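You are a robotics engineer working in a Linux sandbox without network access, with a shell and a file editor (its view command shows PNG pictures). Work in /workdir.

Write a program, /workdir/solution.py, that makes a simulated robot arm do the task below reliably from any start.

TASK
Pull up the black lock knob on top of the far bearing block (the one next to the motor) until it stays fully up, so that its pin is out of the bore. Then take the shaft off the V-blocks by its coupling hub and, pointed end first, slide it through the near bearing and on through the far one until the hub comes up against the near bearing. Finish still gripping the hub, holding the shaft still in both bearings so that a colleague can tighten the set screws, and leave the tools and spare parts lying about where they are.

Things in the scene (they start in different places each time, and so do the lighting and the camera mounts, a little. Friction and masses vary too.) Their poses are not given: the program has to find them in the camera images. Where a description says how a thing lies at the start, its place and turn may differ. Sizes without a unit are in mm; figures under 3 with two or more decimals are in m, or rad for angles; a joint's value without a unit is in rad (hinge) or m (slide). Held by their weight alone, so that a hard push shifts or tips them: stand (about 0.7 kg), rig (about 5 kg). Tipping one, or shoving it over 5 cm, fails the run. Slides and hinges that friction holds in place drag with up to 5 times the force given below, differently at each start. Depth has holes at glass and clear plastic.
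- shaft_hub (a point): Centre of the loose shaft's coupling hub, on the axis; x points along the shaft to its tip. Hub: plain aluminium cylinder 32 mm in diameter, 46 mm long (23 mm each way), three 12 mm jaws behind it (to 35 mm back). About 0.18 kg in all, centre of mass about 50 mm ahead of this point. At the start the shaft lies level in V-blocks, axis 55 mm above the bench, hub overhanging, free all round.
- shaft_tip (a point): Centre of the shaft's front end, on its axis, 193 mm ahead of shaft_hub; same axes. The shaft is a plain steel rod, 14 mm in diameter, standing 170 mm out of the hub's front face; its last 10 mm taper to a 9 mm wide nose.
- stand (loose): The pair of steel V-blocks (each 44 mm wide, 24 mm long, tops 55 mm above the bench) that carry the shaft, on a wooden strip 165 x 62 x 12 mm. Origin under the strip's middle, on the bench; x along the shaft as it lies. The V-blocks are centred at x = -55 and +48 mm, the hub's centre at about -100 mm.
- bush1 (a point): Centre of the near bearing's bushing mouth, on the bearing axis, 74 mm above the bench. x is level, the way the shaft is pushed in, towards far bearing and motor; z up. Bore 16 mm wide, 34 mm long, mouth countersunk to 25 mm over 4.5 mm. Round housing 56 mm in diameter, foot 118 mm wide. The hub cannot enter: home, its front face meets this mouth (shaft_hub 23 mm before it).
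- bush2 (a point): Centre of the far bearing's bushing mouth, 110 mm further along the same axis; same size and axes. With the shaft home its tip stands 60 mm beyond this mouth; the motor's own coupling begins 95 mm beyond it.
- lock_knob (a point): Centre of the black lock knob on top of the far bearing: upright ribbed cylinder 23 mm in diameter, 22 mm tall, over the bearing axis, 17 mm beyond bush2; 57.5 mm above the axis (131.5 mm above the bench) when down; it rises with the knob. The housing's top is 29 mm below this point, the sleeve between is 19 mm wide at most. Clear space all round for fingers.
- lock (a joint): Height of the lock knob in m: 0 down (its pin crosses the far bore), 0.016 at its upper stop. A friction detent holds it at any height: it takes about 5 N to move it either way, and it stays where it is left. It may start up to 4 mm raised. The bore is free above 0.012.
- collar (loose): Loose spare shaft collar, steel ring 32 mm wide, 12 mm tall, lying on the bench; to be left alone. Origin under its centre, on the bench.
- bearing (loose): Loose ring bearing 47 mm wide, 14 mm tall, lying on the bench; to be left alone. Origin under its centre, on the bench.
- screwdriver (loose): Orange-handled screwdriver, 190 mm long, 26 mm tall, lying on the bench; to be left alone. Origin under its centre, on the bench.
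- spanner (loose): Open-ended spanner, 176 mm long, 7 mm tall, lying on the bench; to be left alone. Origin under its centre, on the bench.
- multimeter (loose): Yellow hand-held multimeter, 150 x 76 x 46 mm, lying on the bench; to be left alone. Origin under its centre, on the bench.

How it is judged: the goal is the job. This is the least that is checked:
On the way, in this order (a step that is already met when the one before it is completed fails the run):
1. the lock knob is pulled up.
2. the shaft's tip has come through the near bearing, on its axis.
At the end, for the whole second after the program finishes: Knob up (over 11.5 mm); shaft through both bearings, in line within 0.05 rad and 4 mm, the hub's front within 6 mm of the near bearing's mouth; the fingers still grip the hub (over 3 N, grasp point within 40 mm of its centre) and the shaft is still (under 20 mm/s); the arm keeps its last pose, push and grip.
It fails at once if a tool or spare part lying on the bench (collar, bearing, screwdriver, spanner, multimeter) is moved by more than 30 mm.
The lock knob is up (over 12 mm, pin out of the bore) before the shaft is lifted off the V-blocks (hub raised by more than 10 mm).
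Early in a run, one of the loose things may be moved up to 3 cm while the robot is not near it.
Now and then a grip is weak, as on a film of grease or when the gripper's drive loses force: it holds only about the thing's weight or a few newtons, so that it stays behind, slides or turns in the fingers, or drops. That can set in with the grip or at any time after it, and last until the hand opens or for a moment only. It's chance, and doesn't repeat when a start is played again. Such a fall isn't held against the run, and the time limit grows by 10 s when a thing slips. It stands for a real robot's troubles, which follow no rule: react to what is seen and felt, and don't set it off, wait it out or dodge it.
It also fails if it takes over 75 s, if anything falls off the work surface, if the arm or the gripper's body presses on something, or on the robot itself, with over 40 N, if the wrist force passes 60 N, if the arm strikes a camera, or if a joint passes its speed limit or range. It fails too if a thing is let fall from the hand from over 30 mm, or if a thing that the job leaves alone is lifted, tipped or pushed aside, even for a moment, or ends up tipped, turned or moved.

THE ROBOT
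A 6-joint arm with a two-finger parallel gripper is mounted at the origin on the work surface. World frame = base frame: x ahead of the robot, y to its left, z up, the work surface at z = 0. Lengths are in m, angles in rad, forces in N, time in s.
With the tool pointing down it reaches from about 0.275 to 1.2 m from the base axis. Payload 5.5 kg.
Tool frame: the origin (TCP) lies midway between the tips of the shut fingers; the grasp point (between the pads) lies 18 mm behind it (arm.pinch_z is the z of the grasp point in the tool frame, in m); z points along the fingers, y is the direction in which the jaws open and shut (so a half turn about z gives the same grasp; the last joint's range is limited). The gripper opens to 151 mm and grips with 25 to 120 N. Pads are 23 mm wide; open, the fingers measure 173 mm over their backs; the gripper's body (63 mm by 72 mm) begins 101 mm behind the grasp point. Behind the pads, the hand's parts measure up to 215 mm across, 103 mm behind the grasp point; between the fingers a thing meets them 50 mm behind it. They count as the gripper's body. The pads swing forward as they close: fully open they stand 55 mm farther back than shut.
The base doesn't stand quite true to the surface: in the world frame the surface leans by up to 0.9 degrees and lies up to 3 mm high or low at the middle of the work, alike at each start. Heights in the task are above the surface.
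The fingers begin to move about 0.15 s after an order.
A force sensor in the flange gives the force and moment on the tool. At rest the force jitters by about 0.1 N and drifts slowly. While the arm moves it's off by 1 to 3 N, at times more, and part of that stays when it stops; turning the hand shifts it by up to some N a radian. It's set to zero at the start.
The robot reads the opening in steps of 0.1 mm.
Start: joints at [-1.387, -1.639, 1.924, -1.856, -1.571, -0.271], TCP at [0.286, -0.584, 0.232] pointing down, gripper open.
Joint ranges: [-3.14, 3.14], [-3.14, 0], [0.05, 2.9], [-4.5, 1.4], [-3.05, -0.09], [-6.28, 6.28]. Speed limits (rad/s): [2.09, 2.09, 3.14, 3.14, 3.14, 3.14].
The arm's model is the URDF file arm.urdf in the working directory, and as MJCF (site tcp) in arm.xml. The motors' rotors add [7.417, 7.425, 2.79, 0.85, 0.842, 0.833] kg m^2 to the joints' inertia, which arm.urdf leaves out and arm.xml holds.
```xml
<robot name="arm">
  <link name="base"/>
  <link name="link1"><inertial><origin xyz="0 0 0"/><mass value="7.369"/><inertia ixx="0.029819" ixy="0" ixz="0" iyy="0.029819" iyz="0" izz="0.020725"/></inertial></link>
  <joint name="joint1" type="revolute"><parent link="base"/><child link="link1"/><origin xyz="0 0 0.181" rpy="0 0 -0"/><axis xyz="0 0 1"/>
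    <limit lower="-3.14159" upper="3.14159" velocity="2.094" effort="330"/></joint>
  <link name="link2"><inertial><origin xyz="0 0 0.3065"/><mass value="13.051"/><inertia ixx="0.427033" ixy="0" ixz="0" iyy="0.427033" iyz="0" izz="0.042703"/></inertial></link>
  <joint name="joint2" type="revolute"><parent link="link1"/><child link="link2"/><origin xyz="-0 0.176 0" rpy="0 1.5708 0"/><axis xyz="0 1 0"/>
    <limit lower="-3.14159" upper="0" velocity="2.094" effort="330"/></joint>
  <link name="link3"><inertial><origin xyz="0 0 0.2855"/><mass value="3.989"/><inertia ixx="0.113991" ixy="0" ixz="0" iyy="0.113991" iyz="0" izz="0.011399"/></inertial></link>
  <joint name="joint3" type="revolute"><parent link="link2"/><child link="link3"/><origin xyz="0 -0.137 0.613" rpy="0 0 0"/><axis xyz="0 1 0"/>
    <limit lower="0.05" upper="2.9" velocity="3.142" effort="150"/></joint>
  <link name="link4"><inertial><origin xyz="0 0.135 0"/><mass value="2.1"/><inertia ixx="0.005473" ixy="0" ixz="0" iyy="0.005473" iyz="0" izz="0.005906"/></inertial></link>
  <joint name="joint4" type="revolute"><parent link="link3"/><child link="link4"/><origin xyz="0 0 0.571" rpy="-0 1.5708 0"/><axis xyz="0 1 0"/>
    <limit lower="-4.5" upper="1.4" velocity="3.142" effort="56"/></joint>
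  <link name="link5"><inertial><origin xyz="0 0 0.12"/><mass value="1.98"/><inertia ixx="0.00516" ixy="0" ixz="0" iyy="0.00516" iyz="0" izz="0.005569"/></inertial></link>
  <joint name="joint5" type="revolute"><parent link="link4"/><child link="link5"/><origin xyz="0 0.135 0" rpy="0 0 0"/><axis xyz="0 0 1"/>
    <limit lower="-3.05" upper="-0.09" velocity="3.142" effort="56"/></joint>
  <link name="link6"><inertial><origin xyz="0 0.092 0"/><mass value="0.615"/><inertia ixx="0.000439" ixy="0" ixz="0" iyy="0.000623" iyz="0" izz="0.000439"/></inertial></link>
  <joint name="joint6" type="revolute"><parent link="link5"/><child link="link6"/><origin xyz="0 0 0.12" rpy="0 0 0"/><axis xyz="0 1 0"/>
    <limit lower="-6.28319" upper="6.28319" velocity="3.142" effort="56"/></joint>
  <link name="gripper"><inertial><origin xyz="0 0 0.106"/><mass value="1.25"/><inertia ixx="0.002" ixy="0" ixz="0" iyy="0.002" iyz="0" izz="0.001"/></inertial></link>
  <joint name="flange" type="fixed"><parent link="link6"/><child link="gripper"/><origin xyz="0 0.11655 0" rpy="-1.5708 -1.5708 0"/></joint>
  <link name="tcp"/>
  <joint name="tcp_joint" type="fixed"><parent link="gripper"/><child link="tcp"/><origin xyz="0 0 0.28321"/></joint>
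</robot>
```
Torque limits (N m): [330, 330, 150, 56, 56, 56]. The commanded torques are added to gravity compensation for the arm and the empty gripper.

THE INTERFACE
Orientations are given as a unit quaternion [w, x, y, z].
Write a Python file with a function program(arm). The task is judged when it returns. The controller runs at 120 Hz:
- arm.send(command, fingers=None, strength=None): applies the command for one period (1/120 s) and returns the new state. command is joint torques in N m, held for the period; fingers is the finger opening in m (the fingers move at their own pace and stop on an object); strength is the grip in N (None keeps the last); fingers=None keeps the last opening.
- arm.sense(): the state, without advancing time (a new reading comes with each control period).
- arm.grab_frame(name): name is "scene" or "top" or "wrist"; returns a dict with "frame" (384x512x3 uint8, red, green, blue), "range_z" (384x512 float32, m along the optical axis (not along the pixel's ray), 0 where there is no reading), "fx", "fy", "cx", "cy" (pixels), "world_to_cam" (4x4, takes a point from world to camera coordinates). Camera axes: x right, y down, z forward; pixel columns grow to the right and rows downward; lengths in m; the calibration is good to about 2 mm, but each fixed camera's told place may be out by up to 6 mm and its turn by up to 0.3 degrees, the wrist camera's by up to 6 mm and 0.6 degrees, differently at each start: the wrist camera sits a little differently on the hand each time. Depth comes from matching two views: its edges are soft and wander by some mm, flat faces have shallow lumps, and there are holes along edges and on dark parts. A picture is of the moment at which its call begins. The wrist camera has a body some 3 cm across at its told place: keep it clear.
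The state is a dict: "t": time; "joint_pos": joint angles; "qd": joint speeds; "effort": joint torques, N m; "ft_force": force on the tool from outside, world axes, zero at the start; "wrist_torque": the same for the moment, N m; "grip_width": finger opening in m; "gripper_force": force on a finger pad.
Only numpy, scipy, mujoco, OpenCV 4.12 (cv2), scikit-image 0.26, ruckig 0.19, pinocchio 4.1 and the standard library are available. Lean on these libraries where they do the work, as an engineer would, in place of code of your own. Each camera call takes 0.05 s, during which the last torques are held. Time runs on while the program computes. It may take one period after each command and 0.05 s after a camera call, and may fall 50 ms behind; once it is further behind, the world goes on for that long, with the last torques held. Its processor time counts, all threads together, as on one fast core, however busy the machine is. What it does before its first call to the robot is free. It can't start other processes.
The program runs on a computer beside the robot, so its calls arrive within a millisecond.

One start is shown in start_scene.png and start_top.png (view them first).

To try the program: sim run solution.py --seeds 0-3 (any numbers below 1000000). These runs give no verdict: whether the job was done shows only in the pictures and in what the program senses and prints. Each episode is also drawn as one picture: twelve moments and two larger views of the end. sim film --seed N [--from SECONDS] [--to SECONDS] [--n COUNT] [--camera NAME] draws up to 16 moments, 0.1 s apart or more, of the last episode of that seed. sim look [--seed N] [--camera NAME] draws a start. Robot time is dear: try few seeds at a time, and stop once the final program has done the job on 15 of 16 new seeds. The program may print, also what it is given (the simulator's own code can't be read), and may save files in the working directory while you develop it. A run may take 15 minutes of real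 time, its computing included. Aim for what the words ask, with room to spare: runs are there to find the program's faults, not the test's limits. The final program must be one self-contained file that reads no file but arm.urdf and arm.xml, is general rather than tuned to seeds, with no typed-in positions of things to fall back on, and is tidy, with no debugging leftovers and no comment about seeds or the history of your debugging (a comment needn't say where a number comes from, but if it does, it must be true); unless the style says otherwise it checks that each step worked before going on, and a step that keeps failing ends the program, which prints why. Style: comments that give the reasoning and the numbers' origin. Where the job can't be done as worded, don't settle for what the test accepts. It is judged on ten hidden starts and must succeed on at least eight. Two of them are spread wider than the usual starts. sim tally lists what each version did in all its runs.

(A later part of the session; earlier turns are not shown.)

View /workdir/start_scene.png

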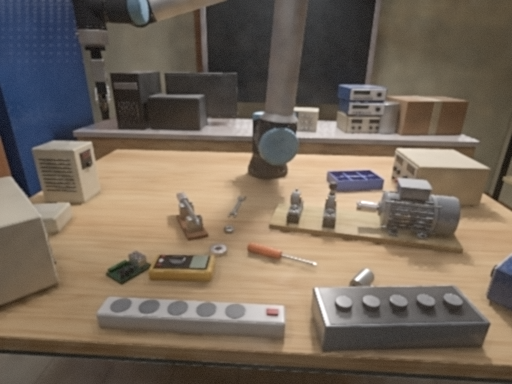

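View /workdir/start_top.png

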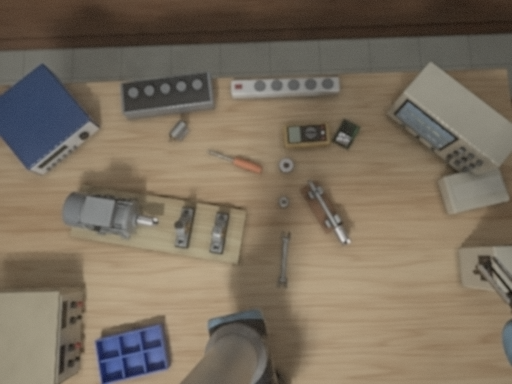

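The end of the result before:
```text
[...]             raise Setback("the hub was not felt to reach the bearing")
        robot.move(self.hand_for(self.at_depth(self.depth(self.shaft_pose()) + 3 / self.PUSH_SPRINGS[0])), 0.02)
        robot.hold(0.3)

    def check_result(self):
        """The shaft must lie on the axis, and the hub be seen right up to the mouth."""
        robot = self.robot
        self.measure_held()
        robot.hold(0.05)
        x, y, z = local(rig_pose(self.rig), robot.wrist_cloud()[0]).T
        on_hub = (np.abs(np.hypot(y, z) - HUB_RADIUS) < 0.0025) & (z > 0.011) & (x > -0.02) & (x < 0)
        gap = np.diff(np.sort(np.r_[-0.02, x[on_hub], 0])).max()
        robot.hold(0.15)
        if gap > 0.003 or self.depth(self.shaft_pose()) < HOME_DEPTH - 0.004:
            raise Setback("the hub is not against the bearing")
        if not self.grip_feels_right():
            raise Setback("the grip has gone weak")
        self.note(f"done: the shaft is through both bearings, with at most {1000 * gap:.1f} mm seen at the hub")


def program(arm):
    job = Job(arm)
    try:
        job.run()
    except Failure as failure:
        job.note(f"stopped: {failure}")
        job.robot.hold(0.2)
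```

```bash
cd /workdir/dev; python - <<'E'
from util import *
ser=[]
for k in ('24331','24390','24348','24333'):
    d=load(k);L=[l for l in d['L'] if l[0]['t']>16];t=np.array([l[0]['t'] for l in L]);g=np.array([[l[0].get('true_force',l[0]['gripper_force']),min(l[0]['grip_width'],.06)*1000] for l in L])
    ser.append(plot([(k,g)],x=t))
    if k=='24390': print([(t,np.round(h*1e3,1)) for t,h in d['H'][:6]])
cv2.imwrite('../m2.png',np.vstack(ser))
d=load('24331');F=[x for x in d['F'] if x[0]>21.4][:9];I=[x[2]['frame'][...,::-1].copy() for x in F]
for i,x in zip(I,F): cv2.putText(i,str(x[0]),(5,20),0,.7,(0,255,255),2)
I+=[I[0]*0]*(9-len(I))
cv2.imwrite('../m.png',np.vstack([np.hstack(I[k:k+3]) for k in (0,3,6)]))
print([(t,h) for t,h in d['H'][-6:]])
E
```

View /workdir/m.png

View /workdir/m2.png

```text
[(19.0667, array([-0.6, -0. , -0.8,  0.3, -7.6])), (19.2583, array([-0.6,  0. , -1.2,  0.6,  6.5])), (19.7583, array([-0.7,  0.1, -2.1, -1.2, 50.1])), (26.275, array([-0.1,  0. , -0.9,  1.9, -7.5])), (26.4667, array([-0.1,  0.1, -0.8,  0.1,  4.3])), (26.6583, array([-0.2,  0.1, -0.8, -0.7,  4.4]))]
[(21.275, array([ 0.0003,  0.0001, -0.0005,  0.0005,  0.0061])), (21.4667, array([ 0.0003, -0.0001, -0.0005,  0.0014,  0.0055])), (21.6583, array([ 0.0004, -0.0002,  0.0001,  0.0023,  0.0197])), (21.85, array([-0.0014, -0.0001, -0.0172,  0.0022,  0.4219])), (22.2167, None), (22.575, None)]
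```

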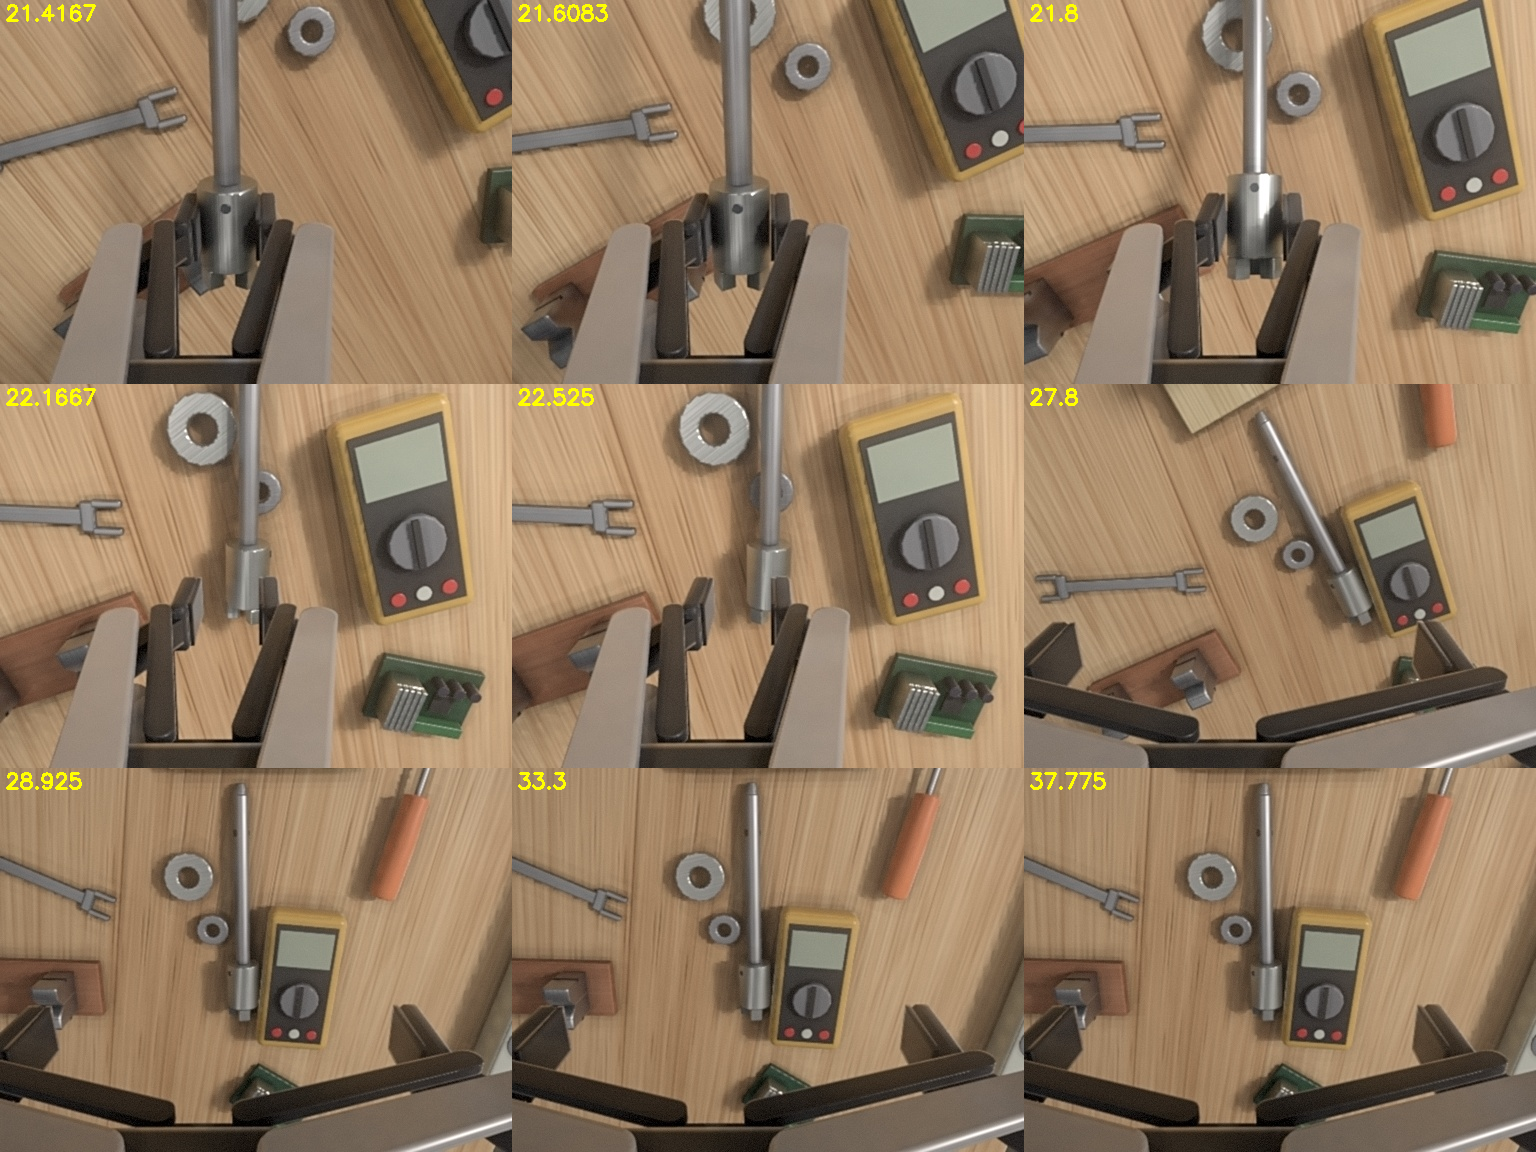

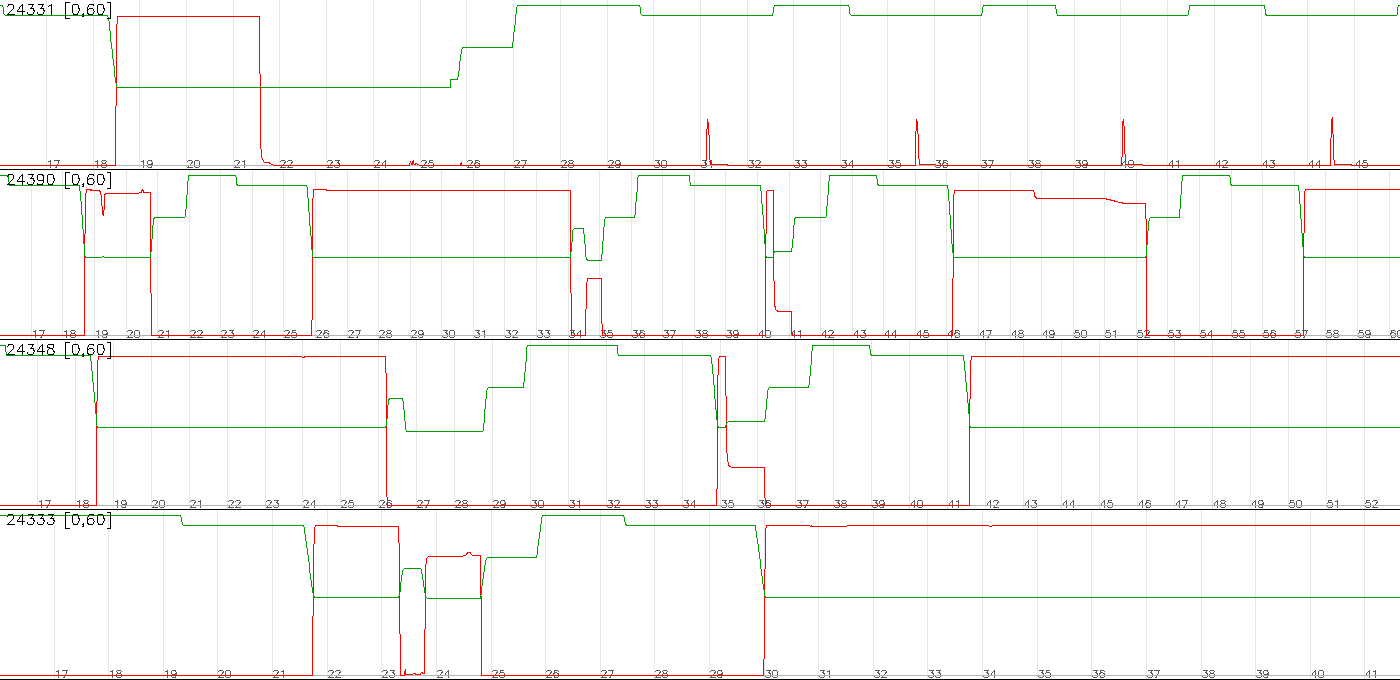

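```bash
cd /workdir; PYTHONPATH=dev python - <<'E'
from ed import *
span("                # Higher than 11 mm","        self.held, self.pickup =",'''                raised = max(0, floor + FINGER_REACH + 0.001 - pose[2])
                # Preferred: gripping low, then near the middle, then with room to spare.
                options.append((raised + 0.2 * abs(slide) - 0.1 * opening, raised, opening, pose))
        _, raised, opening, grasp = min(options, key=lambda option: option[0])
        highest = 0.011                 # above that, the pads would barely reach the hub's axis
        grasp = at_height(grasp, grasp[2] + min(raised, highest))

''')
rep('''        if robot.hand[2, 3] > shaft[2] + 0.013:
''','''        if robot.hand[2, 3] > shaft[2] + highest + 0.002:
            if raised > highest:        # both seen and felt, so another try would only press on it
                robot.stiffen()
                self.rise()
                raise Failure("the hub lies against something that leaves no room for a finger")
''')
rep("self.HUB_GRIP)\n        robot.hold(0.2)","self.HUB_GRIP)\n        robot.hold(0.1)")
rep("TRIES = 5","TRIES = 6")
rep("measured 50 N at 0.1 m/s","at 0.1 m/s makes about 50 N")
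save()
E
awk 'length>125' solution.py; sim run solution.py --seeds 100-107
```

```text
seed 100: ran (48.04 s, 0.11 s of it while the program computed)
  peaks (forces smoothed over 0.04 s; joint_speed as a share of its limit): {'wrist_N': 11.11, 'joint_speed': 0.62}
  printed:
      7.2 s: the views of the rig do not agree; taking the oldest again
     16.2 s: the knob is 15.7 mm up
     22.2 s: the shaft slips in the hand, or does not enter the bore; letting go to grip again
     29.3 s: the shaft slips in the hand, or does not enter the bore; letting go to grip again
     46.7 s: done: the shaft is through both bearings, with at most 0.3 mm seen at the hub
seed 101: ran (34.72 s, 0.11 s of it while the program computed)
  peaks (forces smoothed over 0.04 s; joint_speed as a share of its limit): {'wrist_N': 15.39, 'joint_speed': 0.64}
  printed:
      7.5 s: the views of the rig do not agree; taking the oldest again
     16.7 s: the knob is 15.8 mm up
     33.4 s: done: the shaft is through both bearings, with at most 0.1 mm seen at the hub
seed 102: ran (31.25 s, 0.06 s of it while the program computed)
  peaks (forces smoothed over 0.04 s; joint_speed as a share of its limit): {'wrist_N': 18.16, 'joint_speed': 0.55}
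  printed:
     13.5 s: the knob is 15.8 mm up
     29.9 s: done: the shaft is through both bearings, with at most 0.1 mm seen at the hub
seed 103: ran (31.43 s, 0.06 s of it while the program computed)
  peaks (forces smoothed over 0.04 s; joint_speed as a share of its limit): {'wrist_N': 17.6, 'joint_speed': 0.55}
  printed:
     13.5 s: the knob is 15.4 mm up
     30.1 s: done: the shaft is through both bearings, with at most 0.1 mm seen at the hub
seed 104: ran (34.46 s, 0.06 s of it while the program computed)
  peaks (forces smoothed over 0.04 s; joint_speed as a share of its limit): {'wrist_N': 18.09, 'joint_speed': 0.62}
  printed:
      7.4 s: the views of the rig do not agree; taking the oldest again
     16.8 s: the knob is 15.3 mm up
     33.2 s: done: the shaft is through both bearings, with at most 0.1 mm seen at the hub
seed 105: ran (32.16 s)
  peaks (forces smoothed over 0.04 s; joint_speed as a share of its limit): {'wrist_N': 17.96, 'joint_speed': 0.55}
  printed:
     13.9 s: the knob is 15.9 mm up
     30.9 s: done: the shaft is through both bearings, with at most 0.1 mm seen at the hub
seed 106: ran (32.61 s, 0.05 s of it while the program computed)
  peaks (forces smoothed over 0.04 s; joint_speed as a share of its limit): {'wrist_N': 14.25, 'joint_speed': 0.51}
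  printed:
     13.5 s: the knob is 15.6 mm up
     20.9 s: stopped on the way; going on with the shaft at 0.08 rad in the hand
     31.3 s: done: the shaft is through both bearings, with at most 0.1 mm seen at the hub
seed 107: ran (35.1 s, 0.1 s of it while the program computed)
  peaks (forces smoothed over 0.04 s; joint_speed as a share of its limit): {'wrist_N': 18.17, 'joint_speed': 0.69}
  printed:
      7.4 s: the views of the rig do not agree; taking the oldest again
     16.7 s: the knob is 15.7 mm up
     33.8 s: done: the shaft is through both bearings, with at most 0.1 mm seen at the hub
seed 100 drawn, picture: /workdir/pics/film_43_100.png
seed 101 drawn, picture: /workdir/pics/film_43_101.png
seed 102 drawn, picture: /workdir/pics/film_43_102.png
seed 103 drawn, picture: /workdir/pics/film_43_103.png
seed 104 drawn, picture: /workdir/pics/film_43_104.png
seed 105 drawn, picture: /workdir/pics/film_43_105.png
seed 106 drawn, picture: /workdir/pics/film_43_106.png
seed 107 drawn, picture: /workdir/pics/film_43_107.png
8 run
```

```bash
cd /workdir; cat > dev/ends.py <<'E'
import cv2,glob,sys,numpy as np
I=[]
for s in range(int(sys.argv[1]),int(sys.argv[2])+1):
    im=cv2.imread(sorted(glob.glob(f'pics/film_*_{s}.png'))[-1])
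    first=cv2.resize(im[:225,:300],(400,300)); last=cv2.resize(im[450:675,900:],(400,300)); r=np.hstack([first,last,cv2.resize(im[675:],(800,300))])
    cv2.putText(r,str(s),(5,290),0,1,(0,255,255),2); I.append(r)
cv2.imwrite('m.png',np.vstack(I[:4])); cv2.imwrite('m2.png',np.vstack(I[4:]))
E
python dev/ends.py 100 107
```

View /workdir/m.png

View /workdir/m2.png

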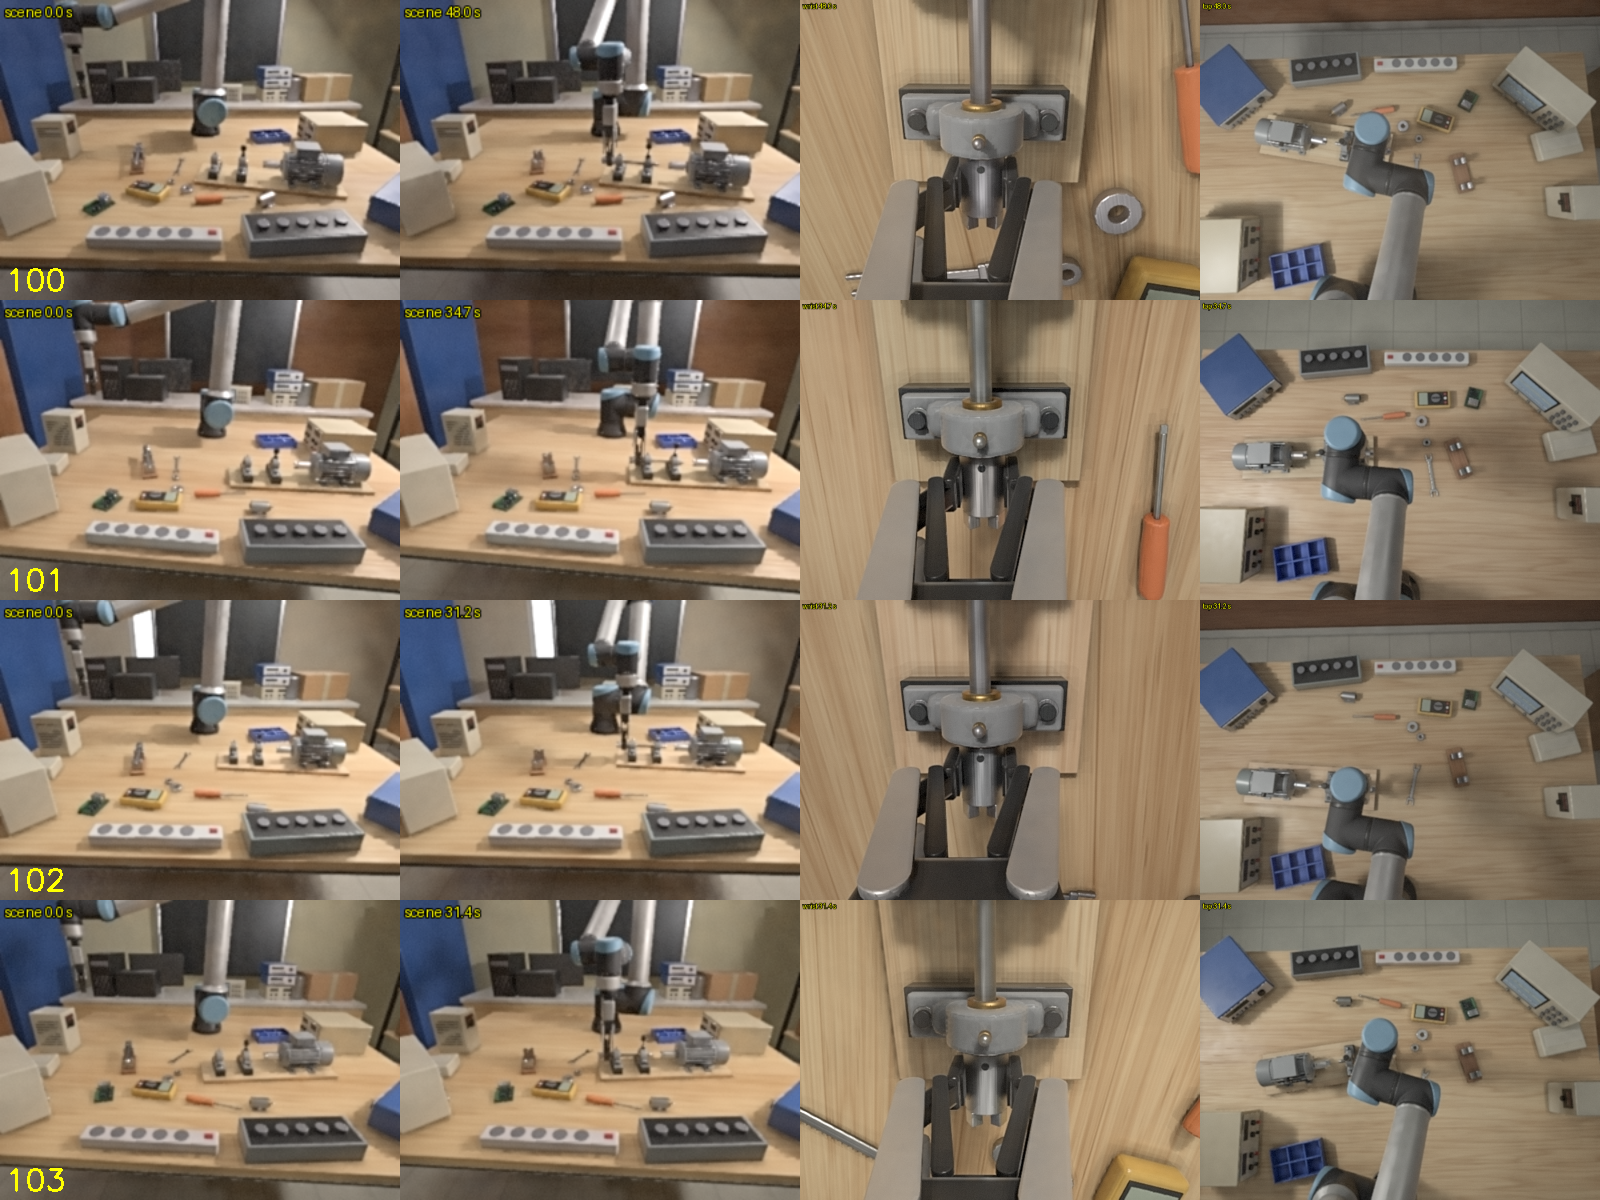

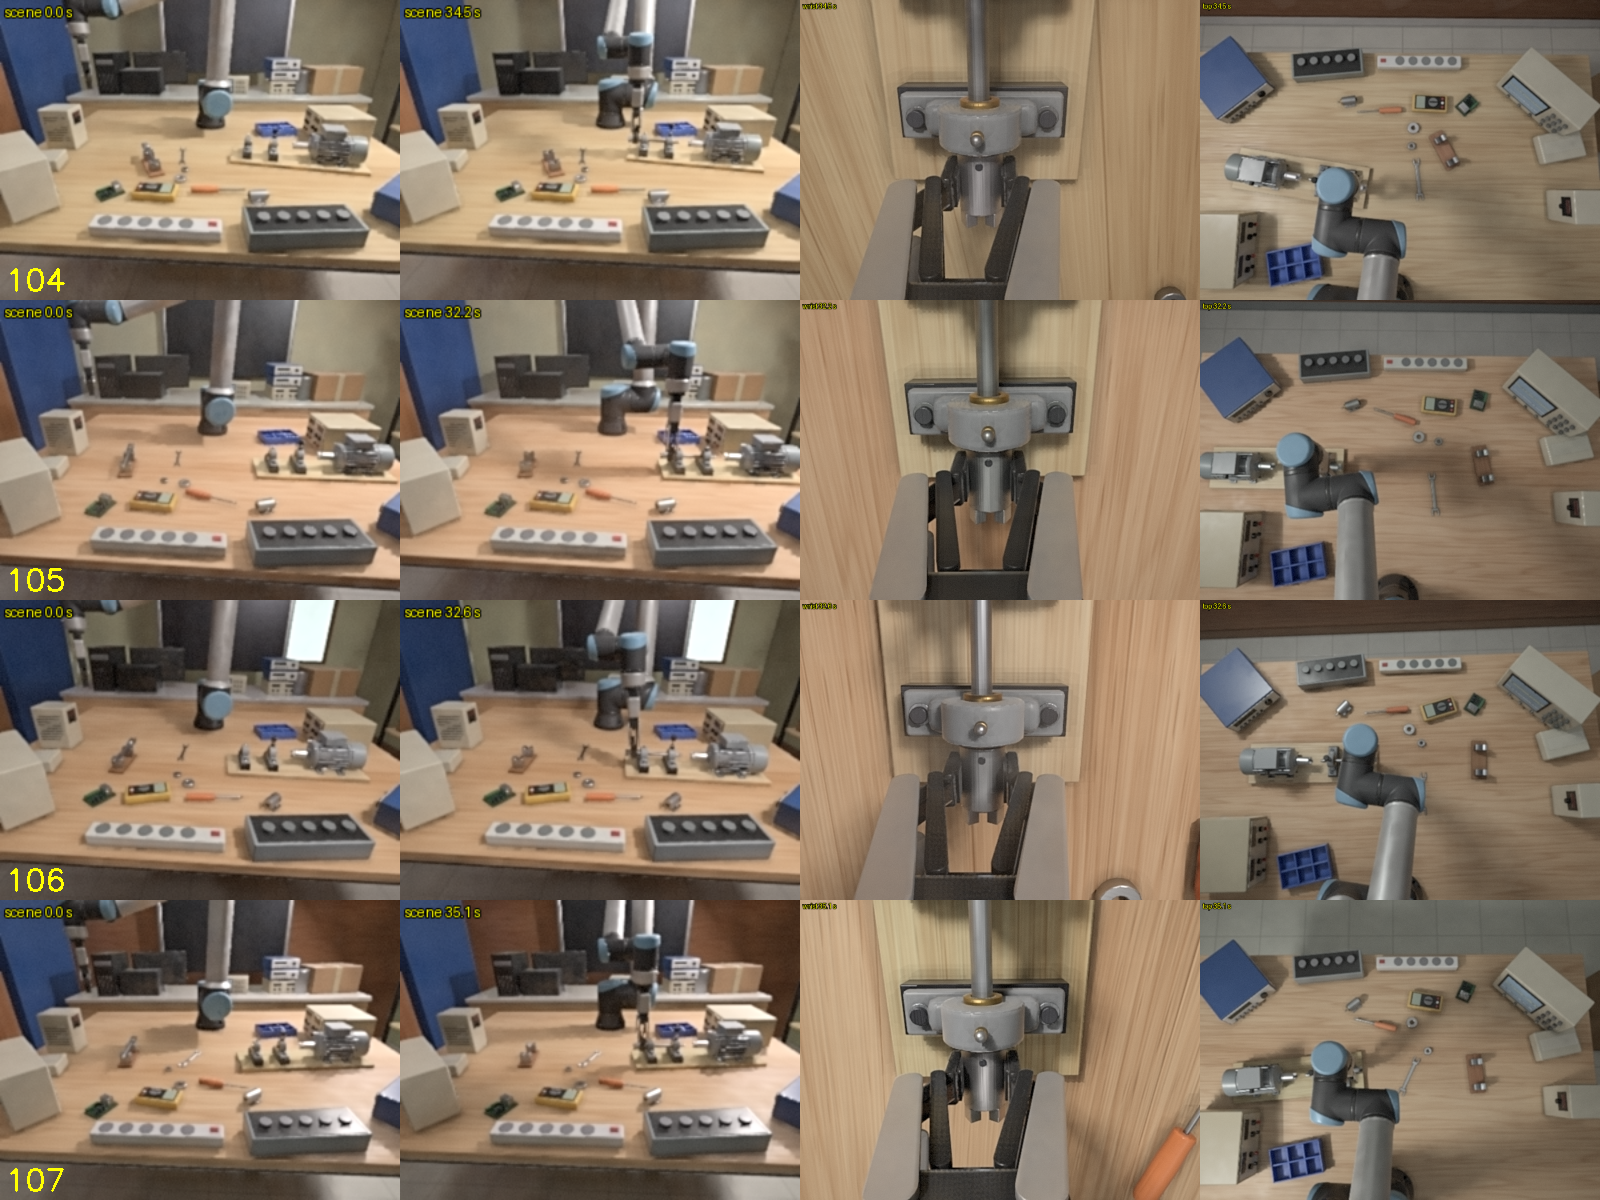

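```bash
cd /workdir; sim film --seed 100 --from 21.6 --to 22.7 --n 12 --camera wrist; cat > dev/kin.py <<'E'
import sys; sys.path.insert(0,'.')
import numpy as np, mujoco, solution as S
np.set_printoptions(precision=2,suppress=True,linewidth=150)
class A:
    pinch_z=-.018
    def __init__(s):
        s.m=mujoco.MjModel.from_xml_path('arm.xml');s.m.opt.gravity[:]=0;s.m.opt.timestep=1/480;s.m.dof_damping[:]=S.Robot.VISCOUS;s.d=mujoco.MjData(s.m);s.d.qpos[:]=[-1.387,-1.639,1.924,-1.856,-1.571,-.271];s.Q=[];s.V=[];s.W=[]
    def sense(s): return dict(t=s.d.time,joint_pos=s.d.qpos.copy(),qd=s.d.qvel.copy(),ft_force=np.zeros(3),grip_width=.151,gripper_force=0)
    def send(s,c,**k):
        s.d.qfrc_applied[:]=c;mujoco.mj_step(s.m,s.d,4);s.Q.append(s.d.qpos.copy());s.V.append(s.d.qvel.copy());s.W.append(np.hypot(*s.d.xpos[6,:2]));return s.sense()
for rig in ([.37,.15,1.4],[.30,.0,1.2],[.30,.0,1.95],[.30,.2,1.57],[.33,-.03,1.57],[.75,.3,1.2]):
  for tilt in (-.35,.35):
    a=A();j=S.Job(a);j.rig=np.r_[rig,0]
    try:
        for turn,p in ((-np.pi,0),(-np.pi/2,tilt),(-np.pi/2,0),(0,0),(-np.pi,0)): j.view_rig(rig[2]+turn,p)
        j.view_from_above([.33,-.3],.8)
    except Exception as e: print('  EXC',e)
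    Q=np.array(a.Q);print(rig,tilt,'speed',(abs(np.array(a.V))/[2.09,2.09,3.14,3.14,3.14,3.14]).max().round(2),'wrist r',round(min(a.W),3),'q2min',Q[:,1].min().round(2),'q3max',Q[:,2].max().round(2))
E
python dev/kin.py
```

```text
picture: /workdir/pics/part_4_100.png
WARNING: Nan, Inf or huge value in QACC at DOF 0. The simulation is unstable. Time = 4.1583.

bash:   974 Killed                     python dev/kin.py
```

```bash
cd /workdir; rm -f MUJOCO_LOG.TXT; sed -i 's/        s.d.qfrc_applied\[:\]=c;/        assert abs(s.d.qvel).max()<8,"runaway"\n        s.d.qfrc_applied[:]=c;/' dev/kin.py; timeout 300 python dev/kin.py
```

View /workdir/pics/part_4_100.png

```text
[0.37, 0.15, 1.4] -0.35 speed 0.69 wrist r 0.326 q2min -2.27 q3max 2.49
[0.37, 0.15, 1.4] 0.35 speed 0.69 wrist r 0.353 q2min -2.24 q3max 2.36
[0.3, 0.0, 1.2] -0.35 speed 0.53 wrist r 0.212 q2min -2.71 q3max 2.57
[0.3, 0.0, 1.2] 0.35 speed 0.53 wrist r 0.321 q2min -2.33 q3max 2.38
  EXC runaway
[0.3, 0.0, 1.95] -0.35 speed 24.05 wrist r 0.174 q2min -2.99 q3max 2.52
[0.3, 0.0, 1.95] 0.35 speed 0.69 wrist r 0.291 q2min -2.41 q3max 2.4
[0.3, 0.2, 1.57] -0.35 speed 0.79 wrist r 0.295 q2min -2.4 q3max 2.52
[0.3, 0.2, 1.57] 0.35 speed 0.79 wrist r 0.295 q2min -2.4 q3max 2.39
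  EXC runaway
[0.33, -0.03, 1.57] -0.35 speed 4.6 wrist r 0.174 q2min -3.03 q3max 2.54
[0.33, -0.03, 1.57] 0.35 speed 0.62 wrist r 0.326 q2min -2.31 q3max 2.38
[0.75, 0.3, 1.2] -0.35 speed 0.73 wrist r 0.441 q2min -2.02 q3max 2.27
[0.75, 0.3, 1.2] 0.35 speed 0.73 wrist r 0.441 q2min -2.02 q3max 2.27
```

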